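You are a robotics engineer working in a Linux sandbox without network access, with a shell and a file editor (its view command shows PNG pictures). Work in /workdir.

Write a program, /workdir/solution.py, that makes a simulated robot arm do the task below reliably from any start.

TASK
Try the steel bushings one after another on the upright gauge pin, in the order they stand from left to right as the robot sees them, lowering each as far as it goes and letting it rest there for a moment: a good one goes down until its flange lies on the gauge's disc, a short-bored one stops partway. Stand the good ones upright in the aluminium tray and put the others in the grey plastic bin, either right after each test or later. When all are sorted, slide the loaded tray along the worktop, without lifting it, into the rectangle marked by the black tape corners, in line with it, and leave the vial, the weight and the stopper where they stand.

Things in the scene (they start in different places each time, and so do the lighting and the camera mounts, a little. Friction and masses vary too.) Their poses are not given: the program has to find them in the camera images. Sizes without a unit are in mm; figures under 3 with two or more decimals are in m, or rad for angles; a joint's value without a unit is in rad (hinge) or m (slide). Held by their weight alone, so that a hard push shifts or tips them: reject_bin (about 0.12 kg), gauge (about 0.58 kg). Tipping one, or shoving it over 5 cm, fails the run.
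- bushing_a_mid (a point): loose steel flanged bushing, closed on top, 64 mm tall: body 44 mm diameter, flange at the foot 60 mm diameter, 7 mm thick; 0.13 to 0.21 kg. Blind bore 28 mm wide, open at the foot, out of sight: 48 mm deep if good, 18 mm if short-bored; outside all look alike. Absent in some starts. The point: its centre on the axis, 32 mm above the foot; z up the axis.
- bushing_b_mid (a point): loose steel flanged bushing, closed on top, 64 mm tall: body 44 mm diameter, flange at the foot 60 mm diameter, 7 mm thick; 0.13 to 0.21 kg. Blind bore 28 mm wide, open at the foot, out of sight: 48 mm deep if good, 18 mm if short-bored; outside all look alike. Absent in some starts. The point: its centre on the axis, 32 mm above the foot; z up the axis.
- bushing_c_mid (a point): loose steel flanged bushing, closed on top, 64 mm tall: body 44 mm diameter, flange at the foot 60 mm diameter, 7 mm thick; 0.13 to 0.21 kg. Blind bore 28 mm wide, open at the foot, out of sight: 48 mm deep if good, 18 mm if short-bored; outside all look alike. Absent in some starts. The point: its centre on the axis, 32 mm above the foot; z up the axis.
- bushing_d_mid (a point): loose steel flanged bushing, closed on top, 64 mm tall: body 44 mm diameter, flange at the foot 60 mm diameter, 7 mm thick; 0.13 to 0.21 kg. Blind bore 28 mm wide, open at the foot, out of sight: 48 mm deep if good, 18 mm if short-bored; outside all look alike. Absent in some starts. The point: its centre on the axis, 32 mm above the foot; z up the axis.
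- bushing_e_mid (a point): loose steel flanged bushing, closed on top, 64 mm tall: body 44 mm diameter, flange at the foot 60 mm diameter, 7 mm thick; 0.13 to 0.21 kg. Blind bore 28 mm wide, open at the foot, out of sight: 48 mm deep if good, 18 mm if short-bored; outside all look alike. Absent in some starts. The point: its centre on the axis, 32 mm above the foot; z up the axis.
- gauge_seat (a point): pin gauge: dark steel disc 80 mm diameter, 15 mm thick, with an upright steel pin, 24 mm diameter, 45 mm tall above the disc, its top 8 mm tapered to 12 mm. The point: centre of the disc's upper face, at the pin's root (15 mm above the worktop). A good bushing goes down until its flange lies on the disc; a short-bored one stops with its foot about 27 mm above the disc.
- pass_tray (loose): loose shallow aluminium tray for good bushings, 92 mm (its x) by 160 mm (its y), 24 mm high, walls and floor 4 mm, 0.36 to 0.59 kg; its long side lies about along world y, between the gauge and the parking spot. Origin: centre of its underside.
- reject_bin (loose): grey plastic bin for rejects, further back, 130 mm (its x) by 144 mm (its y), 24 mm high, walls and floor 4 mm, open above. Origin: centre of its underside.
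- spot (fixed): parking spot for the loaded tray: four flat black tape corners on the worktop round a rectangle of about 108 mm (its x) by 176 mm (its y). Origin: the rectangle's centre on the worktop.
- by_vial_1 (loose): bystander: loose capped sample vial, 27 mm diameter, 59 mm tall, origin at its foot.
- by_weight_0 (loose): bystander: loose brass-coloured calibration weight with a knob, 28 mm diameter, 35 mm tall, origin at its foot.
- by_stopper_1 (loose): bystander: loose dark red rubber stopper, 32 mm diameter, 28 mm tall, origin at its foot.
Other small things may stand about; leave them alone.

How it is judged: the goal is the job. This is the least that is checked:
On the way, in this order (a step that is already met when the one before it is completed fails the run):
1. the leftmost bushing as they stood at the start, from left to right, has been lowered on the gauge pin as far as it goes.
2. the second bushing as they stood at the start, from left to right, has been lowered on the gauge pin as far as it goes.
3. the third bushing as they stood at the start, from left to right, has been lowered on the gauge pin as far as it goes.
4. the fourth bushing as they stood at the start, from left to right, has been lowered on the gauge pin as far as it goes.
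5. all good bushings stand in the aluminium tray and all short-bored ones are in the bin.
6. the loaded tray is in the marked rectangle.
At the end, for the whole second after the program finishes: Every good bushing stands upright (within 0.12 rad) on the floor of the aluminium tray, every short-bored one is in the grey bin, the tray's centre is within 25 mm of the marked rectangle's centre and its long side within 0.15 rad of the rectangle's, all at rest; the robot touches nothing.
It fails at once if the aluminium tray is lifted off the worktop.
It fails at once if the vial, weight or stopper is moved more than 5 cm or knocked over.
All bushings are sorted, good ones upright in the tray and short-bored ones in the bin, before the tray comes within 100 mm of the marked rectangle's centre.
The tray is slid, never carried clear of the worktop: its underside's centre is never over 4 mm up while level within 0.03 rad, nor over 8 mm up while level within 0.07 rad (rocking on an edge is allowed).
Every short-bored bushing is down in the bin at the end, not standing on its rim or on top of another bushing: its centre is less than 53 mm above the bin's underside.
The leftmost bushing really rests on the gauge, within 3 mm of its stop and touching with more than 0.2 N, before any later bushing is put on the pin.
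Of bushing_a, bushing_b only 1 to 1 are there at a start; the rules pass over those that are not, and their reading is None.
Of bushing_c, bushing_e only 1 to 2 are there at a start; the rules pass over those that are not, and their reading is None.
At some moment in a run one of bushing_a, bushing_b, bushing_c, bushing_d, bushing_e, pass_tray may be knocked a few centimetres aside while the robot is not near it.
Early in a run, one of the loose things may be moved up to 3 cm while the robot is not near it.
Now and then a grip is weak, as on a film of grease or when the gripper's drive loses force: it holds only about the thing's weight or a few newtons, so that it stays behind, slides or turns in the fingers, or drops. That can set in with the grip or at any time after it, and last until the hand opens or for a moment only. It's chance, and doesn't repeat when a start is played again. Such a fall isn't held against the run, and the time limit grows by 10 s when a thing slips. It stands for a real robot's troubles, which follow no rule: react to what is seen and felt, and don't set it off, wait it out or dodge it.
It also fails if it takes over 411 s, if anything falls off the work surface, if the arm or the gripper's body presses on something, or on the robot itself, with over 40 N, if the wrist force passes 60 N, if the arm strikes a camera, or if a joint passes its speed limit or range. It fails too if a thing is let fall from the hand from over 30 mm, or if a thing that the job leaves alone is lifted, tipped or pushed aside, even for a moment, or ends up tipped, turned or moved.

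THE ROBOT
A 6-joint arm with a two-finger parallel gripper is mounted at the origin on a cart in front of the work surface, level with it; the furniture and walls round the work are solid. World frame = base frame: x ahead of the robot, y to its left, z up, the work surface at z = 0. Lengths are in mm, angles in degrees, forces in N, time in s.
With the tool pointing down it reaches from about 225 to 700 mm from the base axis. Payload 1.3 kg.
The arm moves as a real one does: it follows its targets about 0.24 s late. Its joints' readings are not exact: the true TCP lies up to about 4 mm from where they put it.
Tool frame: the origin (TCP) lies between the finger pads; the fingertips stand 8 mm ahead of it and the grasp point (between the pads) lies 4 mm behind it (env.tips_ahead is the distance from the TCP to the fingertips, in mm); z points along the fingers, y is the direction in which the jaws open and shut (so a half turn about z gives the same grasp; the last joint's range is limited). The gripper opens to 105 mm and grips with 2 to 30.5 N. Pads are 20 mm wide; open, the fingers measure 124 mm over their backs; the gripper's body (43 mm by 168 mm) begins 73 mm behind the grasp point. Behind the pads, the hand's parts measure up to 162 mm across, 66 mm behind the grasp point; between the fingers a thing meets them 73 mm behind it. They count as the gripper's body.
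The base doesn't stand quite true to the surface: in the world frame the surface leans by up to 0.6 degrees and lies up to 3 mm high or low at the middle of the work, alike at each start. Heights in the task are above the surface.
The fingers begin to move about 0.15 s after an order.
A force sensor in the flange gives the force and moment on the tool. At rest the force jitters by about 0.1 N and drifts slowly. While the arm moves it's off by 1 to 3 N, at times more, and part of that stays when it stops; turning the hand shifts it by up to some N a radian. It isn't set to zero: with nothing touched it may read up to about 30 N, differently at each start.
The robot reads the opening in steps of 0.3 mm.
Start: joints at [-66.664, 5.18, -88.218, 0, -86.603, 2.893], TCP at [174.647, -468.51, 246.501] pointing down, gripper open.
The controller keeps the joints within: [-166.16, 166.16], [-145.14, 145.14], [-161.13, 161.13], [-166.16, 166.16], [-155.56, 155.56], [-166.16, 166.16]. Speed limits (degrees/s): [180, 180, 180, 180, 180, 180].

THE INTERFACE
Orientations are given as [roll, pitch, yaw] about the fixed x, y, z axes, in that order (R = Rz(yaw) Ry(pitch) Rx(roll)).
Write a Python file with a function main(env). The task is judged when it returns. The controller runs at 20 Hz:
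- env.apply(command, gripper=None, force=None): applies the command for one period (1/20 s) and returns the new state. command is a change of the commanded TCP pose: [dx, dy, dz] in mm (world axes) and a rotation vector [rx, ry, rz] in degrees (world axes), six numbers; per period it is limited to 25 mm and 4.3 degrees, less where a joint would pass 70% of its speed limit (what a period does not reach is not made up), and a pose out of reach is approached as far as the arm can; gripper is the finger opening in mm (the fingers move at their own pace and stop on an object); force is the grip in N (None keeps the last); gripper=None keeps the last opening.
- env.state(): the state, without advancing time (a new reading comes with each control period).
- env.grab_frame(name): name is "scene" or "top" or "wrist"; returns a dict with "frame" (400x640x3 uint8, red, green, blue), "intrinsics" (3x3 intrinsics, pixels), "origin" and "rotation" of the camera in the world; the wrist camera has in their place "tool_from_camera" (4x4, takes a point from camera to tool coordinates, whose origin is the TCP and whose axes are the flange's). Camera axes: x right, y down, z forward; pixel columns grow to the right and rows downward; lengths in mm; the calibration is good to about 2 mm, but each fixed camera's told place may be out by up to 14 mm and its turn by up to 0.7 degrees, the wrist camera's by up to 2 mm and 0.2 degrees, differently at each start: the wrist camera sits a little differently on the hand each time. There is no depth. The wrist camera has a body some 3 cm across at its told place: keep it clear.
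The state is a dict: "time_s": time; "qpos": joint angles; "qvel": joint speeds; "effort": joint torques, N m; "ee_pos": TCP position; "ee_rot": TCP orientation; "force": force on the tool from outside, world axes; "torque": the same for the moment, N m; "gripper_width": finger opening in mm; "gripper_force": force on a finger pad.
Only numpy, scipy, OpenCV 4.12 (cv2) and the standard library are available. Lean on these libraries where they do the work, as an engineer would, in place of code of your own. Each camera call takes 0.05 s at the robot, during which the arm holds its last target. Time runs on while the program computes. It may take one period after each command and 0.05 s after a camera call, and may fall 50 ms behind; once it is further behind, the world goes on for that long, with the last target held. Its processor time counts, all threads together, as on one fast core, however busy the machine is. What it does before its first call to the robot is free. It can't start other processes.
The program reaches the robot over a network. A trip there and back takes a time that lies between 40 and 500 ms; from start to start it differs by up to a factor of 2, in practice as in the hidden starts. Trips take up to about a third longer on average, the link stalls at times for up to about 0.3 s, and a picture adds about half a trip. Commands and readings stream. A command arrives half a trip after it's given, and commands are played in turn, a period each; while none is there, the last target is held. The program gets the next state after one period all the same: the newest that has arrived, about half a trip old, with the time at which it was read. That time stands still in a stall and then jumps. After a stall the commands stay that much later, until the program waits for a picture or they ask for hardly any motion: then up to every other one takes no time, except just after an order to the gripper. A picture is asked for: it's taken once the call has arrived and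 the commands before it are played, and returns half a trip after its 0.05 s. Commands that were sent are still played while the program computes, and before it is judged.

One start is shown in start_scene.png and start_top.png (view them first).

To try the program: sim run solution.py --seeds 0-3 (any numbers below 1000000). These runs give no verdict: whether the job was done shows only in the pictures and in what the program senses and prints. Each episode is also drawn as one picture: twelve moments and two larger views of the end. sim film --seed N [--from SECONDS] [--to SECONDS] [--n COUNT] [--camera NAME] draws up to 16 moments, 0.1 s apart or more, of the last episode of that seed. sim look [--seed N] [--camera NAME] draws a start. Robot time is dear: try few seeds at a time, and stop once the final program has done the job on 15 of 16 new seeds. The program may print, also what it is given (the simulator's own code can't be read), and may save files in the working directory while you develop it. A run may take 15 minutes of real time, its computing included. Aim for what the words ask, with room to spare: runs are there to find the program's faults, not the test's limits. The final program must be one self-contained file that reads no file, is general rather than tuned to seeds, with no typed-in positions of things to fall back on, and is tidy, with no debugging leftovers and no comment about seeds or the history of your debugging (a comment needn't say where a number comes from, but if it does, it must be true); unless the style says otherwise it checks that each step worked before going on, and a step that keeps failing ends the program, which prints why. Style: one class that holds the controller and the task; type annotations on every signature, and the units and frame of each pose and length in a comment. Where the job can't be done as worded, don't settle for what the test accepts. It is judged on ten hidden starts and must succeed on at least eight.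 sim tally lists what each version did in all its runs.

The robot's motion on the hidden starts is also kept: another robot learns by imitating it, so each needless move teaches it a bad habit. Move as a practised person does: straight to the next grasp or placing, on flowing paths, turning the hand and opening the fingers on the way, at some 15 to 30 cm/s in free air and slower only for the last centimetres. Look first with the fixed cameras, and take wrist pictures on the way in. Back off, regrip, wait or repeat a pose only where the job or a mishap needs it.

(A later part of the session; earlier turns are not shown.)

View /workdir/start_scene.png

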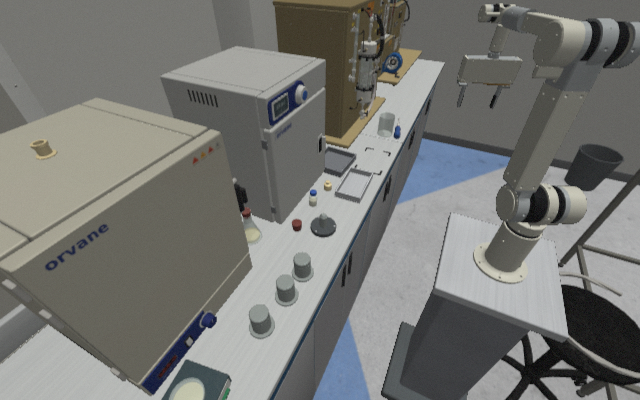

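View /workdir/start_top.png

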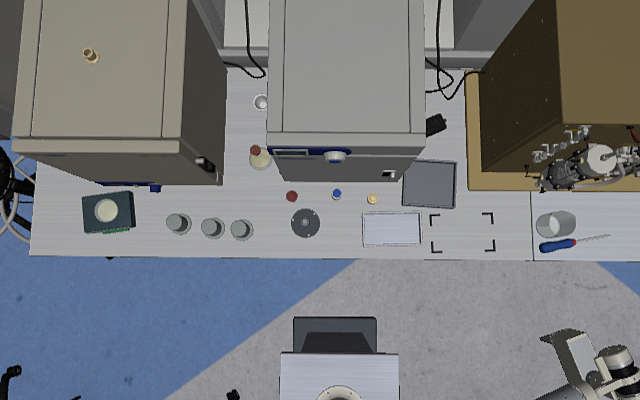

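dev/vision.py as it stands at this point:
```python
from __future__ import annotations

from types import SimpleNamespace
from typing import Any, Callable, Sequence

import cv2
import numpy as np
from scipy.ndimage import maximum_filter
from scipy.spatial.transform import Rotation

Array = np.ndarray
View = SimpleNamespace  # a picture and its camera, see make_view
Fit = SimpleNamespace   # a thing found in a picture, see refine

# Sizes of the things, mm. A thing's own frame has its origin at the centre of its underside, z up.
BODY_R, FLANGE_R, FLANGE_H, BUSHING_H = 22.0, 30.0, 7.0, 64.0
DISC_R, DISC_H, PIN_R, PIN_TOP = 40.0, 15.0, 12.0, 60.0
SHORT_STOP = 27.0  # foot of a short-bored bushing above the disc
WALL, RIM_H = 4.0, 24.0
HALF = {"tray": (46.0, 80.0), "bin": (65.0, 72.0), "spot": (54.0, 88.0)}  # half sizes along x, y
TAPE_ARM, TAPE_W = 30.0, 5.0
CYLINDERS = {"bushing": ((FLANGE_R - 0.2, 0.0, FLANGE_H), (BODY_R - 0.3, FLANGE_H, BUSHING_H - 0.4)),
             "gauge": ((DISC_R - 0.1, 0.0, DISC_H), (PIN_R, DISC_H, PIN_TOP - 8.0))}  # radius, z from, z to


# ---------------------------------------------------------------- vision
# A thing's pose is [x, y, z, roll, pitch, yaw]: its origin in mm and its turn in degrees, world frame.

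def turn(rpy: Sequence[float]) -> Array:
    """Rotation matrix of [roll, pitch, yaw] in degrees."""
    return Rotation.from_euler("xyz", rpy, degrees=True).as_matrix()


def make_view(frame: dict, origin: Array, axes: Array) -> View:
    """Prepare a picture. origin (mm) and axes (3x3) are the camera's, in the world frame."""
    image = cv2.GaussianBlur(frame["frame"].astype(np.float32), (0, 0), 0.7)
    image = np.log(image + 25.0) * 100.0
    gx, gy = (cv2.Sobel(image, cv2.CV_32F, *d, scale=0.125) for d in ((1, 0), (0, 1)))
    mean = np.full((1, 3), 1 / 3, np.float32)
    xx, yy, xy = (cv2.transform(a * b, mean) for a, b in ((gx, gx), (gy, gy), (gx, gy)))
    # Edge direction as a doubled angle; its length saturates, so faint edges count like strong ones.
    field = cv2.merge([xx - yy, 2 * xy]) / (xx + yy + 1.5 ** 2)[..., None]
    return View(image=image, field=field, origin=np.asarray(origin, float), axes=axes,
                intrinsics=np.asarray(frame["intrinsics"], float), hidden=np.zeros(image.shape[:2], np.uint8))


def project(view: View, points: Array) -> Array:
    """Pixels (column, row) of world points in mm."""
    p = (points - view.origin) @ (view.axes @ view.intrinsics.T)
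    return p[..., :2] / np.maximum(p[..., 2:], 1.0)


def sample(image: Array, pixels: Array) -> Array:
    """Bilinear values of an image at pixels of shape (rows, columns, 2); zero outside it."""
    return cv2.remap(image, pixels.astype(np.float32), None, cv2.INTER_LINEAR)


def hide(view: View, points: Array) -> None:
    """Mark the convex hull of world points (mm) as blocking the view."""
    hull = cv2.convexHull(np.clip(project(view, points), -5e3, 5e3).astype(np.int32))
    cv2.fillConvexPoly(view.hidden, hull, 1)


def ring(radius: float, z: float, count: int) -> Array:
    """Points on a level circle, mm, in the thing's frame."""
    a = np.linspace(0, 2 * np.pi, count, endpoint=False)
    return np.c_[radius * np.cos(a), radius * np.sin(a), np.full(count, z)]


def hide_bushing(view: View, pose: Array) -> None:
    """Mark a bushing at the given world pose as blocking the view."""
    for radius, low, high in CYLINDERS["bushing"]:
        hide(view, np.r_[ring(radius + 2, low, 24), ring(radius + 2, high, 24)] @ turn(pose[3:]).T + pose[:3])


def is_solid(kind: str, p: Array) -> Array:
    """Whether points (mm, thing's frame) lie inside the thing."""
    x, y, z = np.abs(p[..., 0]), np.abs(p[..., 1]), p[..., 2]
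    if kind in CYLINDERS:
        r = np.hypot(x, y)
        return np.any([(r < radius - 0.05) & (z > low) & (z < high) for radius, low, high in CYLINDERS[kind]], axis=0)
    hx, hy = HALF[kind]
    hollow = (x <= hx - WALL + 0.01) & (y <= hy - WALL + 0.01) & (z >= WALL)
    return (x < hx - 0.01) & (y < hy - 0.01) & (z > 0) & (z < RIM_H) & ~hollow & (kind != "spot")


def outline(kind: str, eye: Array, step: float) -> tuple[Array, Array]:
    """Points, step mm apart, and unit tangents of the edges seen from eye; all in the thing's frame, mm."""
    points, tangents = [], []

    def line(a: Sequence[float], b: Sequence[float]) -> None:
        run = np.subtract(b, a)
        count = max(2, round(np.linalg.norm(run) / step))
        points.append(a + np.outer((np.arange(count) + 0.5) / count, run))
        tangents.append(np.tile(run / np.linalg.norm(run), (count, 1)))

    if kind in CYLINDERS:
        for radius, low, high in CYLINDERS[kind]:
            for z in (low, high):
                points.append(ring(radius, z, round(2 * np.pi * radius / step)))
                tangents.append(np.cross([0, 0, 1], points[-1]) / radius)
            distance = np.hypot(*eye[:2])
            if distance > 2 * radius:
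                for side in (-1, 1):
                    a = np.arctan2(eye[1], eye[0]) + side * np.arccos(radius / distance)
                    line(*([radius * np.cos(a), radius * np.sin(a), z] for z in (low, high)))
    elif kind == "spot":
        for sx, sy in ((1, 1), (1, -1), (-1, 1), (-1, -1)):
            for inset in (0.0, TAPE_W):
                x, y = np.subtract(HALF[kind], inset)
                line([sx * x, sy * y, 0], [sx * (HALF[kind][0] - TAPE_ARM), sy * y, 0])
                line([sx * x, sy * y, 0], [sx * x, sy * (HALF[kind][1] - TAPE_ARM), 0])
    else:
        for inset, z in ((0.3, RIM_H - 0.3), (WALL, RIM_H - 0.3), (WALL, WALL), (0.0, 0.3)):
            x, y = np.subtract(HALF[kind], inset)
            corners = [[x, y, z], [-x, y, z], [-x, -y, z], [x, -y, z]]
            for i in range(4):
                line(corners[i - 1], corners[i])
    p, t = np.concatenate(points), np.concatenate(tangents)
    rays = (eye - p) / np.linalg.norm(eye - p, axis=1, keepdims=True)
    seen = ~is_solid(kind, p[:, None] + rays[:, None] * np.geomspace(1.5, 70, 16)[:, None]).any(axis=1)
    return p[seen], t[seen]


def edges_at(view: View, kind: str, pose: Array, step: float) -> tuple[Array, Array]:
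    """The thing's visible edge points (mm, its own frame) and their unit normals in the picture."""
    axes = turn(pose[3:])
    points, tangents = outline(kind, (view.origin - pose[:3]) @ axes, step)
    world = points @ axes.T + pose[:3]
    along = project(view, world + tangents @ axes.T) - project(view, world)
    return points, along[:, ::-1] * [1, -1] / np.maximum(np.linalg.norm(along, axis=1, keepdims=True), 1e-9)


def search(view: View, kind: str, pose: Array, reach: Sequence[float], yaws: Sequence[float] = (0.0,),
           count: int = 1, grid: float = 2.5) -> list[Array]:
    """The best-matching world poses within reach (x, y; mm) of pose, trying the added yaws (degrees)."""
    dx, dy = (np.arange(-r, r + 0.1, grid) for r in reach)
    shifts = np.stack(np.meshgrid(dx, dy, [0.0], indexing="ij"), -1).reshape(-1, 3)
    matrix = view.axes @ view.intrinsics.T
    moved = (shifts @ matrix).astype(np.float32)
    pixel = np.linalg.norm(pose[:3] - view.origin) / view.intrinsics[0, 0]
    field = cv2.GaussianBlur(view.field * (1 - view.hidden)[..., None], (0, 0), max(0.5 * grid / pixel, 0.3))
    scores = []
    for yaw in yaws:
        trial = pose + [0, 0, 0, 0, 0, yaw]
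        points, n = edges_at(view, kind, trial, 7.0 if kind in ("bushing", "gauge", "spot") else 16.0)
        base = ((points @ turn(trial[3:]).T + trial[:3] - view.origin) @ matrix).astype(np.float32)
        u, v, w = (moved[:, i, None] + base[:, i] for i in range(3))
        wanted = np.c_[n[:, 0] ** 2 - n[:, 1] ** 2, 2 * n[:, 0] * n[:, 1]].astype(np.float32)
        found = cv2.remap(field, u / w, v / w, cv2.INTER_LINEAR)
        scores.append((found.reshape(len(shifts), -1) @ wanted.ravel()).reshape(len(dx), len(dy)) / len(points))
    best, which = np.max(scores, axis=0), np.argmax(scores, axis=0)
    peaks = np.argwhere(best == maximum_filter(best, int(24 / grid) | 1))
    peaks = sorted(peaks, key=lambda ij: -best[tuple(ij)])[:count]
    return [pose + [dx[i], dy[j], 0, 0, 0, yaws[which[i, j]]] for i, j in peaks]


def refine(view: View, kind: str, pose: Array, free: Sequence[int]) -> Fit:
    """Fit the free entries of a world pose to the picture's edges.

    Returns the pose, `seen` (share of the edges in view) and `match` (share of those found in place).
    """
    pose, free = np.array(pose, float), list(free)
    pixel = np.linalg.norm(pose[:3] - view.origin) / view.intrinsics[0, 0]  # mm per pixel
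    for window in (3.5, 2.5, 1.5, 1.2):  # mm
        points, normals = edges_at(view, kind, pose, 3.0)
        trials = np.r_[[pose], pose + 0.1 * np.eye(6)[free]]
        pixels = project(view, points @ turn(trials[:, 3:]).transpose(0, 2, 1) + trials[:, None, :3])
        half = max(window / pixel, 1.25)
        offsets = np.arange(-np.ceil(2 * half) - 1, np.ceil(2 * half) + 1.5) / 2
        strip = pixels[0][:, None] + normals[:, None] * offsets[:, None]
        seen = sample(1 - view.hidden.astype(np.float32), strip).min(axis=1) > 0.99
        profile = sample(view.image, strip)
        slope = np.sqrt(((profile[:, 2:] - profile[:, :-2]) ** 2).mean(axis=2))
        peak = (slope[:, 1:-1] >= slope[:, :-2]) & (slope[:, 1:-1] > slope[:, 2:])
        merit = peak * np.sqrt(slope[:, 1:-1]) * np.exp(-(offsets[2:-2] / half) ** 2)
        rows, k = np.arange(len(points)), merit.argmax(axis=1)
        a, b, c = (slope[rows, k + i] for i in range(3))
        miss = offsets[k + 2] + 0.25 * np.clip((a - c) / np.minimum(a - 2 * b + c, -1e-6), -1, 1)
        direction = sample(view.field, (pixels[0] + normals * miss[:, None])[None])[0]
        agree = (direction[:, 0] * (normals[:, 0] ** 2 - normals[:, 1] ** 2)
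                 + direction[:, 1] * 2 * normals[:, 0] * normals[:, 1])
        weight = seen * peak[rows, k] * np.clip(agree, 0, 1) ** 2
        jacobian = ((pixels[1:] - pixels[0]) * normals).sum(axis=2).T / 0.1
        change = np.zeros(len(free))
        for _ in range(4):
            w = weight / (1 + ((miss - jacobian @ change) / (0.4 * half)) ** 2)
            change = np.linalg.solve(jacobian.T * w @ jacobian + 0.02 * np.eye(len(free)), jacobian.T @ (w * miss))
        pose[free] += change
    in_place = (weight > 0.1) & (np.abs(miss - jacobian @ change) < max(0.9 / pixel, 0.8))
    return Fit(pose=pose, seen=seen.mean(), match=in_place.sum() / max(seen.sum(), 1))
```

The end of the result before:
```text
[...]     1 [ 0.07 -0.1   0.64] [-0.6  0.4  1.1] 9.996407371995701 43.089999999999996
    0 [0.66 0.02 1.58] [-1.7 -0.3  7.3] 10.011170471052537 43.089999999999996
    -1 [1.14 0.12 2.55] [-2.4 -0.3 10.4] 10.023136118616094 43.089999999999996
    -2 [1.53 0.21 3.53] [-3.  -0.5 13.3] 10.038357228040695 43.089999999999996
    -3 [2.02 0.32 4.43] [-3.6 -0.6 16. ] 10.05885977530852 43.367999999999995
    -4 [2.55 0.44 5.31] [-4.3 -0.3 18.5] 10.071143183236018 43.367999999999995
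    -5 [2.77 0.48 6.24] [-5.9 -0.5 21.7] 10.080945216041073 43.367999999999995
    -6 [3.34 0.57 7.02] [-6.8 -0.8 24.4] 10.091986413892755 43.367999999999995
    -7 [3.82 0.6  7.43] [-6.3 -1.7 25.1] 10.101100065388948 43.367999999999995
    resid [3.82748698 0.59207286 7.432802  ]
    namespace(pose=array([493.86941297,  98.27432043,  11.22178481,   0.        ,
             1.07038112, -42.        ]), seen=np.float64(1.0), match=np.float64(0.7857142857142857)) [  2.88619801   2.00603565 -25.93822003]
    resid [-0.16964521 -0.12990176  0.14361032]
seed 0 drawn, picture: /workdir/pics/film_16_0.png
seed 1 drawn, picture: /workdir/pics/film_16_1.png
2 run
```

```bash
cd /workdir; cat > dev/head.py <<'E'
"""Gauge the bushings on the pin, sort them into tray and bin, and slide the tray into its spot.

Lengths are in mm, angles in degrees, forces in N. Poses are in the world (robot base) frame unless a
comment says otherwise. Things are found by fitting their known edges to the pictures: roughly with the
top camera, then closely with the wrist camera on the way in.
"""
from __future__ import annotations

from itertools import product
from types import SimpleNamespace
from typing import Any, Callable, Sequence

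import cv2
import numpy as np
from scipy.ndimage import maximum_filter
from scipy.optimize import linear_sum_assignment
from scipy.spatial.transform import Rotation

Array = np.ndarray
View = SimpleNamespace   # a picture and its camera, see make_view
Fit = SimpleNamespace    # a thing found in a picture, see refine
Thing = SimpleNamespace  # what is known of a thing, see BushingSorter.new_thing
Leg = SimpleNamespace    # a straight piece of a path, see leg

# Sizes of the things, mm. A thing's own frame has its origin at the centre of its underside, z up.
BODY_R, FLANGE_R, FLANGE_H, BUSHING_H = 22.0, 30.0, 7.0, 64.0
DISC_R, DISC_H, PIN_R, PIN_TOP = 40.0, 15.0, 12.0, 60.0
SHORT_STOP = 27.0  # foot of a short-bored bushing above the disc
WALL, RIM_H = 4.0, 24.0
HALF = {"tray": (46.0, 80.0), "bin": (65.0, 72.0), "spot": (54.0, 88.0)}  # half sizes along x, y
TAPE_ARM, TAPE_W = 30.0, 5.0
CYLINDERS = {"bushing": ((FLANGE_R - 0.2, 0.0, FLANGE_H), (BODY_R - 0.3, FLANGE_H, BUSHING_H - 0.4)),
             "gauge": ((DISC_R - 0.1, 0.0, DISC_H), (PIN_R, DISC_H, PIN_TOP - 8.0))}  # radius, z from, z to
# Where bushings go (x, y; mm, container's frame). The tray's -y end stays free for a finger.
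SLOTS = {"tray": ((0.0, -22.0), (0.0, 42.0)), "bin": ((-26.5, -33.5), (-26.5, 33.5), (27.0, 0.0))}

# The work cell, mm, world frame.
WORK_MIDDLE, WORK_REACH = (520.0, 20.0), (120.0, 500.0)  # the part of the worktop that is searched (x, y)
FURNITURE_X = 605.0            # the ovens' fronts: no part of the hand may pass this, except over the bin
LANE_X = FURNITURE_X - 120.0   # with the TCP here the hand clears them at any yaw

# The hand.
PERIOD = 0.05                  # s
LAG = 0.11                     # s, the part of the arm's lag that commands make up for by leading
ROW_YAW, BIN_YAW = -42.0, -90.0  # degrees: least reach towards the ovens; slim in the gap between them
LEAN = 14.0                    # degrees the wrist leans back where the ovens are close
GRASP_H = 35.0                 # mm, TCP above a held bushing's foot: the fingertips clear a container's rim
CARRY_H = 84.0                 # mm, world z of a carried bushing's foot
HOVER_H = 102.0                # mm, world z of the TCP with the hand empty
OPEN, EASED, PINCH = 68.0, 55.0, 24.0  # mm between the pads: to pick, to let go, to take the tray's wall
GRIP, TRAY_GRIP, TOUCH = 14.0, 28.0, 4.5  # N
FAST, BRISK, NEAR, CREEP = 270.0, 150.0, 70.0, 8.0  # mm/s
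TURN_SPEED = 65.0              # degrees/s
TRIES = 4


E
cat > dev/task.py <<'E'


def find(view: View, kind: str, pose: Array, reach: Sequence[float], count: int = 1, grid: float = 2.5,
         yaw_reach: float = 8.0) -> list[Fit]:
    """Convincing fits, best first, of an upright thing within reach (x, y; mm) of a world pose."""
    boxy = kind in HALF
    turns = [(0.0, 0.0, yaw) for yaw in (np.arange(-yaw_reach, yaw_reach + 1, 4.0) if boxy else [0.0])]
    free = [0, 1, 5] if boxy else [0, 1]
    close = np.linalg.norm(view.origin - pose[:3]) < 500  # only a close camera can judge the height
    fits = [refine(view, kind, start, free) for start in search(view, kind, pose, (*reach, 0.0), turns, count, grid)]
    if close:
        fits = [refine(view, kind, fit.pose, free + [2]) for fit in fits if fit.match > 0.3]
    fits = [fit for fit in fits if fit.match > (0.62 if close else 0.55) and fit.seen > 0.3]
    return sorted(fits, key=lambda fit: -fit.match * fit.seen ** 0.3)


# ---------------------------------------------------------------- geometry

def upright(x: float, y: float, z: float = 0.0, yaw: float = 0.0) -> Array:
    """World pose of an upright thing; mm and degrees."""
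    return np.array([x, y, z, 0.0, 0.0, yaw])


def to_world(pose: Array, xy: Sequence[float], z: float = 0.0) -> Array:
    """World position (mm) of a point given in the frame of the thing at pose."""
    return pose[:3] + turn(pose[3:]) @ [xy[0], xy[1], z]


def to_local(pose: Array, point: Array) -> Array:
    """A world point's x, y (mm) in the frame of the thing at pose."""
    return ((point[:3] - pose[:3]) @ turn(pose[3:]))[:2]


def hand_axes(yaw: float, lean: float) -> Array:
    """Tool axes in the world: pointing down, turned by yaw, the wrist leant back about the jaw axis (degrees)."""
    return turn([180.0, -lean, yaw])


def reach_ahead(yaw: float, lean: float) -> float:
    """How far (mm, world x) the gripper's body and the camera stick out beyond the TCP."""
    corners = np.array([[22.0, 84.0, -70.0], [22.0, -84.0, -70.0], [74.0, 5.0, -136.0]])  # mm, tool frame
    return float((corners @ hand_axes(yaw, lean)[0] + [0.0, 0.0, 16.0]).max())


def leg(xyz: Sequence[float], speed: float, yaw: float | None = None, lean: float | None = None,
        opening: float | None = None) -> Leg:
    """A straight move of the TCP to xyz (mm, world) at speed (mm/s); yaw and lean in degrees, opening in mm."""
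    return Leg(xyz=np.array(xyz, float), speed=speed, yaw=yaw, lean=lean, opening=opening)


# ---------------------------------------------------------------- controller and task

class BushingSorter:
    """Drives the arm through the whole job. A step that keeps failing raises RuntimeError."""

    def __init__(self, env: Any) -> None:
        self.env = env
        self.state: dict = env.state()
        self.pos = np.array(self.state["ee_pos"], float)  # commanded TCP, mm, world
        self.yaw, self.lean = float(self.state["ee_rot"][2]), 0.0  # commanded, degrees, see hand_axes
        self.held: Array | None = None  # foot of the bushing in the hand, mm, tool frame
        self.top_errors: list[Array] = []  # wrist less top camera positions (x, y), mm, world
        self.things: dict[str, Thing] = {}  # gauge, tray, bin and spot
        self.bushings: list[Thing] = []  # left to right as they stood at the start

    # ---- motion

    def report(self, text: str) -> None:
        print(f"{self.state['time_s']:6.1f} s  {text}")

    def hold(self, periods: int, opening: float | None = None, force: float | None = None) -> None:
        """Keep the target for some periods; opening in mm, force in N."""
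        for _ in range(periods):
            self.state = self.env.apply(np.zeros(6), opening, force)

    def step(self, target: Array, opening: float | None = None) -> None:
        """Command [x, y, z, yaw, lean] (mm and degrees, world) for one period."""
        rotation = Rotation.from_matrix(hand_axes(*target[3:]) @ hand_axes(self.yaw, self.lean).T)
        self.state = self.env.apply(np.r_[target[:3] - self.pos, rotation.as_rotvec(degrees=True)], opening)
        self.pos, self.yaw, self.lean = target[:3].copy(), float(target[3]), float(target[4])

    def move(self, legs: Sequence[Leg], until: Callable[[], bool] | None = None) -> bool:
        """Run through the legs in one flowing motion. False if `until`, or losing the bushing, cut it short."""
        start = here = np.r_[self.pos, self.yaw, self.lean]
        steps, openings = [], []
        for piece in legs:
            there = np.r_[piece.xyz, here[3] if piece.yaw is None else piece.yaw,
                          here[4] if piece.lean is None else piece.lean]
            seconds = max(np.linalg.norm((there - here)[:3]) / piece.speed,
                          np.linalg.norm((there - here)[3:]) / TURN_SPEED)
            count = max(1, int(np.ceil(seconds / PERIOD)))
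            steps += [(there - here) / count] * count
            openings += [piece.opening] * count
            here = there
        window = np.hanning(11)[1:-1]  # rounds the corners and the changes of speed
        steps = np.stack([np.convolve(column, window / window.sum()) for column in np.transpose(steps)], axis=1)
        steps = np.r_[steps, np.zeros((1, 5))]
        targets = start + np.cumsum(steps, axis=0) + steps * LAG / PERIOD
        openings = [None] * 4 + openings + [None] * 5
        for target, change, opening in zip(targets, steps, openings):
            self.step(target, opening)
            if self.lost() or (until is not None and until()):
                if np.linalg.norm(change[:2]) > 2.0:
                    for share in (0.6, 0.3, 0.1):
                        self.step(np.r_[self.pos, self.yaw, self.lean] + share * change)
                return False
        return True

    def travel(self, xyz: Array, yaw: float, lean: float, opening: float | None = None) -> bool:
        """Rise, then go to a TCP position (mm, world) above the things, keeping clear of the ovens."""
        legs = []
        if self.pos[2] < HOVER_H - 10:
            legs.append(leg([*self.pos[:2], min(xyz[2], CARRY_H + GRASP_H)], BRISK))
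        if (self.yaw == BIN_YAW) != (yaw == BIN_YAW):  # into or out of the gap in which the bin stands
            gate = [LANE_X, self.guess(self.things["bin"])[1] + 60.0, xyz[2]]
            legs.append(leg(gate, FAST, BIN_YAW + 14.0, opening=opening))
        return self.move(legs + [leg(xyz, FAST, yaw, lean, opening)])

    def lost(self) -> bool:
        """Whether the fingers have shut on nothing while they should hold a bushing."""
        return self.held is not None and self.state["gripper_width"] < 2 * BODY_R - 8

    def close(self, force: float) -> float:
        """Shut the fingers with a force in N, and return the opening (mm) at which they stop."""
        widths = []
        while len(widths) < 40:
            before = self.state["time_s"]
            self.hold(1, 0.0, force)
            if self.state["time_s"] > before:
                widths.append(self.state["gripper_width"])
            still = len(widths) > 2 and abs(widths[-1] - widths[-2]) < 0.4
            if still and (self.state["gripper_force"] > 0.7 * force or widths[-1] < min(widths[0] - 5, widths[-3] + 0.1)
                          and abs(widths[-1] - widths[-3]) < 0.4):
                break
        return widths[-1]

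    def release(self, opening: float) -> None:
        """Open the fingers to opening (mm) and see that they let go."""
        self.held = None
        for _ in range(50):
            self.hold(1, opening)
            if self.state["gripper_width"] > opening - 6:
                return
        raise RuntimeError("the fingers do not open")

    def lower(self, foot_xy: Array, clear_z: float, stops: Sequence[float], lean: float) -> bool:
        """Lower the held bushing at foot_xy until it bears, creeping past each possible stop.

        clear_z and stops are world heights of its foot (mm); it is over foot_xy from clear_z down.
        True if a firm stop was felt; the hand has then eased off so that the bushing rests.
        """
        offset = hand_axes(self.yaw, lean) @ self.held
        unloaded = self.state["force"][2]
        legs = [leg([*foot_xy, clear_z] - offset, BRISK * 0.7, lean=lean)]
        for stop in stops:
            if clear_z > stop + 45:
                legs.append(leg([*foot_xy, stop + 25] - offset, BRISK * 0.8))
            legs += [leg([*foot_xy, stop + 4] - offset, NEAR * 0.7), leg([*foot_xy, stop - 4.5] - offset, CREEP)]
            clear_z = stop
        while legs:
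            finished = self.move(legs, lambda: self.state["force"][2] - unloaded > TOUCH)
            for _ in range(10 if finished else 5):
                self.hold(1)
                if self.state["force"][2] - unloaded > 1.5 * TOUCH or self.lost():
                    break
            if self.lost():
                return False
            if self.state["force"][2] - unloaded > TOUCH:
                self.step(np.r_[self.pos[:2], max(self.pos[2], self.state["ee_pos"][2] - 1.5), self.yaw, self.lean])
                return True
            legs = [piece for piece in legs if piece.xyz[2] < self.pos[2] - 0.2]
        return False

    # ---- looking

    def look_from_top(self) -> View:
        frame = self.env.grab_frame("top")
        self.state = self.env.state()
        return make_view(frame, frame["origin"], turn(frame["rotation"]))

    def look(self) -> View:
        """A wrist picture with the fingers masked. A picture lags the readings, so the arm settles first."""
        self.hold(4)
        for _ in range(TRIES):
            frame = self.env.grab_frame("wrist")
            self.state = self.env.state()
            if np.abs(self.state["qvel"]).max() < 1.5:
                break
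        tcp, axes, mount = self.state["ee_pos"], turn(self.state["ee_rot"]), np.asarray(frame["tool_from_camera"])
        view = make_view(frame, tcp + axes @ mount[:3, 3], axes @ mount[:3, :3])
        gap = self.state["gripper_width"] / 2
        for box in (((-11, 11), (gap - 0.5, gap + 11), (-62, 9)), ((-14, 14), (gap + 2, gap + 70), (-75, -60))):
            for side in (-1, 1):  # boxes round a finger and its carriage, mm, tool frame
                hide(view, np.array(list(product(*box))) * [1, side, 1] @ axes.T + tcp)
        return view

    @staticmethod
    def new_thing(kind: str, pose: Array) -> Thing:
        """pose is in the world frame; rough says it is from the top camera; home is where a bushing belongs."""
        return Thing(kind=kind, pose=pose, rough=True, home=None, done=False)

    def guess(self, thing: Thing) -> Array:
        """Best world pose of a thing, the top camera's error taken out as far as it is known."""
        if thing.rough and self.top_errors:
            return thing.pose + np.r_[np.median(self.top_errors, axis=0), np.zeros(4)]
        return thing.pose.copy()

    def sighted(self, thing: Thing, pose: Array) -> None:
        """Note a world pose measured with the wrist camera."""
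        if thing.rough:
            self.top_errors.append(pose[:2] - thing.pose[:2])
        thing.pose, thing.rough = pose, False

    def survey(self) -> None:
        """Find everything with the top camera."""
        view = self.look_from_top()

        def place_of(kind: str, xy: Sequence[float], reach: Sequence[float]) -> Array:
            fits = find(view, kind, upright(*xy), reach, 2, 4.0, 12.0)
            if not fits:
                raise RuntimeError(f"the {kind} is not to be seen")
            self.things[kind] = self.new_thing(kind, fits[0].pose)
            return fits[0].pose

        # The bushings stand left of the gauge; to its right come the tray, then the spot with the bin behind.
        gauge = place_of("gauge", WORK_MIDDLE, (WORK_REACH[0], WORK_REACH[1] / 2))
        tray = place_of("tray", gauge[:2] - [0, 200], (72, 88))
        place_of("spot", tray[:2] - [0, 240], (60, 100))
        place_of("bin", tray[:2] + [130, -150], (60, 100))
        fits = find(view, "bushing", upright(gauge[0], gauge[1] + 270), (100, 220), 6, 3.0)
        self.bushings = [self.new_thing("bushing", fit.pose) for fit in sorted(fits, key=lambda fit: -fit.pose[1])]
        if not 3 <= len(self.bushings) <= 4:
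            raise RuntimeError(f"{len(self.bushings)} bushings are seen where there must be 3 or 4")

    def locate(self, view: View, kind: str) -> Array | None:
        """Update the gauge, tray, bin or spot from a wrist picture; its world pose, or None if not seen."""
        thing = self.things[kind]
        for reach, yaw_reach in (((15, 15), 4.0), ((65, 65), 20.0)):
            fits = find(view, kind, self.guess(thing), reach, 2, 3.0, yaw_reach)
            if fits:
                self.sighted(thing, fits[0].pose)
                return fits[0].pose
        return None

    def match_bushings(self, fits: Sequence[Fit], bushings: Sequence[Thing]) -> list[tuple[Thing, Fit]]:
        """Pair fits with known bushings so that these have moved least."""
        if not fits or not bushings:
            return []
        cost = [[np.sum((self.guess(b)[:2] - fit.pose[:2]) ** 2) for fit in fits] for b in bushings]
        return [(bushings[i], fits[j]) for i, j in zip(*linear_sum_assignment(cost))]

    def in_hand(self, view: View) -> Array | None:
        """Measure how the bushing sits in the fingers and mask it; its world pose, or None if it is not there."""
        tcp, axes = self.state["ee_pos"], turn(self.state["ee_rot"])
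        expected = upright(*(tcp + axes @ self.held), self.yaw)
        fit = refine(view, "bushing", expected, [0, 1, 2, 4])
        if fit.match < 0.72:  # it has slid or turned
            turns = [(0.0, pitch, 0.0) for pitch in range(-24, 25, 6)]
            starts = search(view, "bushing", expected, (18, 18, 38), turns, 4, 3.0)
            fit = max([fit] + [refine(view, "bushing", start, [0, 1, 2, 4]) for start in starts],
                      key=lambda fit: fit.match * fit.seen ** 0.3)
        if self.lost() or fit.match < 0.5:
            return None
        self.held = (fit.pose[:3] - tcp) @ axes
        hide_bushing(view, fit.pose)
        return fit.pose

    # ---- steps of the job

    def hover_for(self, pose: Array, z: float) -> Array:
        """TCP position (mm, world) at height z from which the wrist camera sees a pose past the fingers."""
        x, y = pose[:2] - 10 * hand_axes(ROW_YAW, 0.0)[:2, 0]
        return np.array([min(x, FURNITURE_X - 95), y, z])

    def choose_grasp(self, bushing: Thing) -> tuple[float, float, float]:
        """Yaw and lean (degrees) and opening (mm) that keep the hand clear of the neighbours and the ovens."""
        others = [self.guess(b) for b in self.bushings if b is not bushing]

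        def room(option: tuple[float, float, float]) -> float:
            lean, yaw, opening = option
            gaps = [FURNITURE_X - 8 - bushing.pose[0] - reach_ahead(yaw, lean)]
            for other in others:
                across, along = np.abs(to_local(upright(*bushing.pose[:3], yaw), other))
                gaps.append(np.hypot(max(across - 10, 0), max(along - opening / 2 - 10, 0)) - BODY_R)
            return min(6.0, *gaps)

        lean, yaw, opening = max(product((0.0, LEAN), ROW_YAW + np.array([0, 15, -15, 35, -35]), (OPEN, EASED)),
                                 key=room)
        return yaw, lean, opening

    def grip(self, bushing: Thing) -> bool:
        """Shut the fingers, which stand round the bushing, and check that it is between them."""
        if abs(self.close(GRIP) - 2 * BODY_R) > 3:
            self.release(OPEN)
            return False
        self.held = (bushing.pose[:3] - self.pos) @ hand_axes(self.yaw, self.lean)
        return True

    def sight_bushing(self, bushing: Thing) -> bool:
        """Go over a bushing and measure it, and its neighbours, with the wrist camera."""
        for _ in range(2):
            guess = self.guess(bushing)
            self.travel(self.hover_for(guess, HOVER_H + max(guess[2], 0.0)), ROW_YAW, 0.0, OPEN)
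            fits = find(self.look(), "bushing", guess, (60, 120), 4)
            pairs = self.match_bushings(fits, self.bushings)
            seen = [fit.seen for b, fit in pairs if b is bushing]
            for b, fit in pairs:
                if b is bushing or (fit.seen > 0.7 and not b.done):
                    self.sighted(b, fit.pose)
            if not seen or seen[0] > 0.6:
                break
        return bool(seen)

    def pick(self, bushing: Thing) -> bool:
        """Take hold of a bushing that the wrist camera has just measured."""
        yaw, lean, opening = self.choose_grasp(bushing)
        foot = bushing.pose[:3]
        unloaded = self.state["force"][2]
        if not self.move([leg(foot + [0, 0, BUSHING_H + 24], BRISK * 0.8, yaw, lean, opening),
                          leg(foot + [0, 0, GRASP_H], BRISK * 0.7)],
                         lambda: self.state["force"][2] - unloaded > 12):
            return False
        return self.grip(bushing)

    def carry(self, kind: str, xy: Sequence[float], yaw: float) -> tuple[View, Array, float] | None:
        """Carry the bushing over xy (mm, world) and look at the thing of that kind.

        Returns the picture, the thing's world pose and the lean (degrees) that sets the bushing upright,
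        or None if the bushing is gone.
        """
        for attempt in range(TRIES):
            if not self.travel(np.array([*xy, CARRY_H + GRASP_H + 25 * attempt]), yaw, self.lean):
                return None
            view = self.look()
            bushing = self.in_hand(view)
            if bushing is None:
                if self.lost():
                    return None
                continue
            pose = self.locate(view, kind)
            if pose is not None:
                return view, pose, self.lean + (bushing[4] if abs(bushing[4]) > 4 else 0.0)
        raise RuntimeError(f"the {kind} or the bushing in the hand cannot be made out")

    def test(self, bushing: Thing) -> bool:
        """Lower the held bushing on the pin, let it rest, and judge it by the height at which it stopped."""
        for _ in range(TRIES):
            arrival = self.carry("gauge", self.hover_for(self.guess(self.things["gauge"]), 0.0)[:2], ROW_YAW)
            if arrival is None:
                return False
            _, gauge, lean = arrival
            disc = gauge[2] + DISC_H
            felt = self.lower(gauge[:2], gauge[2] + PIN_TOP + 12, [disc + SHORT_STOP, disc], lean)
            pose = None if self.lost() else self.in_hand(self.look())
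            if self.lost():
                return False
            if pose is None:
                continue
            height = pose[2] - disc  # foot above the disc, mm
            firm = abs(self.state["ee_pos"][2] - pose[2] - GRASP_H) < 6 and self.lean == 0.0
            self.report(f"stopped {height:.1f} mm above the disc")
            if min(abs(height), abs(height - SHORT_STOP)) > 5:
                continue
            bushing.pose = upright(*pose[:3])
            if felt:
                bushing.home = "tray" if height < SHORT_STOP / 2 else "bin"
            if not (felt and firm):
                self.report("taking a fresh grip")
                self.release(OPEN)
                self.move([leg(pose[:3] + [0, 0, GRASP_H], NEAR, lean=0.0)])
                if not self.grip(bushing):
                    return False
            if felt:
                return True
        raise RuntimeError("the bushing does not go down on the pin")

    def free_slot(self, kind: str, pose: Array, inside: Sequence[Array]) -> Array:
        """Where (x, y; mm, container's frame) the next bushing goes, given the world poses of those inside."""
        limit = np.subtract(HALF[kind], WALL + FLANGE_R)
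        spots = np.array(list(product(*(np.arange(-edge, edge + 0.1, 0.5) for edge in limit))))
        room = np.min([(limit - np.abs(spots)).min(axis=1)]
                      + [np.linalg.norm(spots - to_local(pose, other), axis=1) - 2 * FLANGE_R for other in inside],
                      axis=0)
        if room.max() < 0:
            raise RuntimeError(f"there is no room left in the {kind}")
        spots = spots[room >= min(3.0, room.max())]
        wanted = SLOTS[kind][min(len(inside), len(SLOTS[kind]) - 1)]
        return spots[np.linalg.norm(spots - wanted, axis=1).argmin()]

    def contents(self, view: View, kind: str, pose: Array) -> list[Array]:
        """World poses of the bushings put in a container, brought up to date where the picture shows them."""
        inside = [b for b in self.bushings if b.done and b.home == kind]
        for b in inside:
            b.pose = upright(*to_world(pose, b.slot, WALL))
            fits = find(view, "bushing", b.pose, (25, 25))
            if fits and fits[0].seen > 0.5:
                b.pose, b.slot = fits[0].pose, to_local(pose, fits[0].pose)
        return [b.pose for b in inside]

    def place(self, bushing: Thing) -> bool:
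        """Stand the held bushing on the floor of the tray or the bin."""
        kind = bushing.home
        for _ in range(TRIES):
            guess = self.guess(self.things[kind])
            if kind == "bin":
                arrival = self.carry(kind, guess[:2] + [-65, 5], BIN_YAW)
            else:
                filled = sum(b.done and b.home == kind for b in self.bushings)
                arrival = self.carry(kind, self.hover_for(to_world(guess, SLOTS[kind][min(filled, 1)]), 0.0)[:2], ROW_YAW)
            if arrival is None:
                return False
            view, pose, lean = arrival
            bushing.slot = self.free_slot(kind, pose, self.contents(view, kind, pose))
            floor = to_world(pose, bushing.slot, WALL)
            felt = self.lower(floor[:2], floor[2] + BUSHING_H + 12, [floor[2]], lean)
            if self.lost():
                return False
            foot = self.state["ee_pos"] + turn(self.state["ee_rot"]) @ self.held
            self.report(f"DBG place felt {felt} {foot - floor} floor {floor}")
            if not felt:
                seen = self.in_hand(self.look())
                foot = foot + [0, 0, np.inf] if seen is None else seen[:3]
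            if foot[2] - floor[2] < 5.5:
                self.release(EASED)
                bushing.pose, bushing.done = upright(*floor), True
                return True
        raise RuntimeError(f"the bushing does not come down on the floor of the {kind}")

    def recover(self, bushing: Thing) -> None:
        """Find a bushing that has slipped from the fingers or is not where it stood."""
        self.held = None
        self.travel(np.array([LANE_X - 170, self.pos[1] * 0.6, 190.0]), ROW_YAW, 0.0, OPEN)
        self.hold(4)
        view = self.look_from_top()
        raise RuntimeError("DBG lost")

    def sort(self, bushing: Thing) -> None:
        """Test one bushing and put it where it belongs."""
        for _ in range(TRIES + 2):
            if not self.sight_bushing(bushing):
                self.report("the bushing is not where it was")
                self.recover(bushing)
            elif not self.pick(bushing):
                self.report("the grasp failed")
            elif (bushing.home or self.test(bushing)) and self.place(bushing):
                return
            else:
                self.report("the bushing has slipped from the fingers")
                self.held = None
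        raise RuntimeError("a bushing keeps getting away")

    def slide_path(self, tray: Array, spot: Array) -> list[Array]:
        """World poses through which the tray goes to the spot, giving way to the bin if that is close."""
        bin_pose = self.guess(self.things["bin"])
        corners = [to_world(bin_pose, (-HALF["bin"][0], side * HALF["bin"][1])) for side in (1, -1)]
        limit = min(corner[0] for corner in corners) - HALF["tray"][0] - 8  # greatest x beside the bin
        path = [upright(*spot[:2], tray[2], spot[5])]
        if tray[0] > limit and tray[1] - spot[1] > 100:
            gap = tray[1] - HALF["tray"][1] - corners[0][1]
            path.insert(0, upright(min(limit, spot[0]), tray[1] - np.clip(gap - 8, 10, 80), tray[2], tray[5]))
        return path

    def park_tray(self) -> None:
        """Pinch an end wall of the tray and draw it along the worktop into the tape corners."""
        tray, end = self.guess(self.things["tray"]), -1
        wall = HALF["tray"][1] - WALL / 2  # y of an end wall's middle, mm, tray's frame
        for attempt in range(TRIES + 1):
            if attempt == 0:
                self.travel(to_world(tray, (-12, -wall), HOVER_H + 15), tray[5], LEAN, PINCH)
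            view = self.look()
            tray = self.locate(view, "tray")
            if attempt == 0:
                self.locate(view, "spot")
            if tray is None:
                self.travel(to_world(self.guess(self.things["tray"]), (-30, 0), HOVER_H + 60), self.yaw, LEAN)
                continue
            inside = [to_local(tray, pose)[1] for pose in self.contents(view, "tray", tray)]
            spot = self.guess(self.things["spot"])
            miss, skew = np.linalg.norm(tray[:2] - spot[:2]), abs(tray[5] - spot[5])
            if miss < 7 and skew < 3:
                self.report(f"tray parked {miss:.1f} mm and {skew:.1f} degrees off")
                return
            if attempt == TRIES:
                break
            end = -1 if not inside or min(inside) > -36 or -min(inside) < max(inside) else 1
            grasp = (0.0, end * wall)
            self.move([leg(to_world(tray, grasp, BUSHING_H + 24), BRISK, tray[5], opening=PINCH),
                       leg(to_world(tray, grasp, 45.0), BRISK * 0.8), leg(to_world(tray, grasp, 21.0), NEAR)])
            if abs(self.close(TRAY_GRIP) - WALL) < 2.5:
                self.move([leg(to_world(pose, grasp, 21.0), BRISK * 0.8, pose[5])
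                           for pose in self.slide_path(tray, spot)])
                self.things["tray"].pose = upright(*spot[:2], tray[2], spot[5])
                self.hold(2)
            self.release(PINCH - 6)
            self.move([leg([*self.pos[:2], HOVER_H + 15], BRISK)])
        raise RuntimeError("the tray does not end up in the marked rectangle")

    def run(self) -> None:
        self.survey()
        for number, bushing in enumerate(self.bushings, 1):
            self.sort(bushing)
            self.report(f"bushing {number} of {len(self.bushings)} is in the {bushing.home}")
        self.park_tray()


def main(env: Any) -> None:
    cv2.setNumThreads(1)
    try:
        BushingSorter(env).run()
    except RuntimeError as error:
        print(f"Stopped: {error}")
E
python3 - <<'E'
s=open('dev/vision.py').read()
s=s[s.index('# ---------------------------------------------------------------- vision'):]
a=s.index('def search(');b=s.index('def refine(')
s=s[:a]+'''def search(view: View, kind: str, pose: Array, reach: Sequence[float], turns: Sequence[Sequence[float]],
           count: int, grid: float) -> list[Array]:
    """The best-matching world poses on a grid (mm) within reach (x, y, z; mm) of pose.

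    Each of the turns ([roll, pitch, yaw], degrees) is tried, added to the pose's own.
    """
    ticks = [grid * np.arange(-(r // grid), r // grid + 1) for r in reach]
    shifts = np.stack(np.meshgrid(*ticks, indexing="ij"), -1)
    matrix = view.axes @ view.intrinsics.T
    moved = (shifts.reshape(-1, 3) @ matrix).astype(np.float32)
    pixel = np.linalg.norm(pose[:3] - view.origin) / view.intrinsics[0, 0]  # mm per pixel
    field = cv2.GaussianBlur(view.field * (1 - view.hidden)[..., None], (0, 0), max(0.5 * grid / pixel, 0.3))
    scores = []
    for added in turns:
        trial = pose + np.r_[0, 0, 0, added]
        points, n = edges_at(view, kind, trial, 22.0 if kind in SLOTS else 9.0)
        base = ((points @ turn(trial[3:]).T + trial[:3] - view.origin) @ matrix).astype(np.float32)
        u, v, w = (moved[:, i, None] + base[:, i] for i in range(3))
        wanted = np.c_[n[:, 0] ** 2 - n[:, 1] ** 2, 2 * n[:, 0] * n[:, 1]].astype(np.float32)
        found = cv2.remap(field, u / w, v / w, cv2.INTER_LINEAR)
        scores.append((found.reshape(len(moved), -1) @ wanted.ravel()).reshape(shifts.shape[:3]) / len(points))
    best, which = np.max(scores, axis=0), np.argmax(scores, axis=0)
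    peaks = sorted(map(tuple, np.argwhere(best == maximum_filter(best, int(24 / grid) | 1))), key=lambda at: -best[at])
    return [pose + np.r_[shifts[at], turns[which[at]]] for at in peaks[:count]]


'''+s[b:]
open('solution.py','w').write(open('dev/head.py').read()+s+open('dev/task.py').read())
E
cat > dev/go.sh <<'E'
cd /workdir; cat solution.py dev/rec.py > dev/run1.py; sim run dev/run1.py --seeds $1
E
bash dev/go.sh 2-3
```

```text
seed 2: stopped at 42.06 s: the arm or the gripper's body pressed on something with over 40 N (arm wrist1 on incubator_c9) (42.06 s, 0.36 s of it while the program computed)
  peaks (forces smoothed over 0.04 s; joint_speed as a share of its limit): {'wrist_N': 28.27, 'joint_speed': 0.28}
  printed:
    REC 355
      15.6 s  stopped 25.9 mm above the disc
      22.3 s  DBG place felt False [ 0.1768631   0.01072189 -3.58355926] floor [ 583.33458499 -281.02133459    3.84703098]
      24.0 s  bushing 1 of 4 is in the bin
      37.6 s  stopped 23.8 mm above the disc
seed 3: ran (75.67 s, 0.63 s of it while the program computed)
  peaks (forces smoothed over 0.04 s; joint_speed as a share of its limit): {'wrist_N': 25.18, 'joint_speed': 0.52}
  printed:
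    REC 4146
      15.7 s  stopped 0.3 mm above the disc
      21.3 s  DBG place felt True [ 0.98512919 -0.56283214 -1.86429058] floor [ 480.89680231 -125.96848157    4.28917735]
      22.1 s  bushing 1 of 3 is in the tray
      34.3 s  stopped 22.9 mm above the disc
      41.2 s  DBG place felt False [-0.03684868 -0.00947855 -4.13446418] floor [ 587.14932217 -304.00928125    6.90301089]
      42.9 s  bushing 2 of 3 is in the bin
      57.0 s  stopped 0.0 mm above the disc
      62.6 s  DBG place felt True [ 1.01882818 -0.0174279  -1.76648469] floor [466.58001857 -29.93212359   3.9196238 ]
      63.2 s  bushing 3 of 3 is in the tray
      74.0 s  tray parked 0.9 mm and 0.0 degrees off
seed 2 drawn, picture: /workdir/pics/film_18_2.png
seed 3 drawn, picture: /workdir/pics/film_18_3.png
2 run
```

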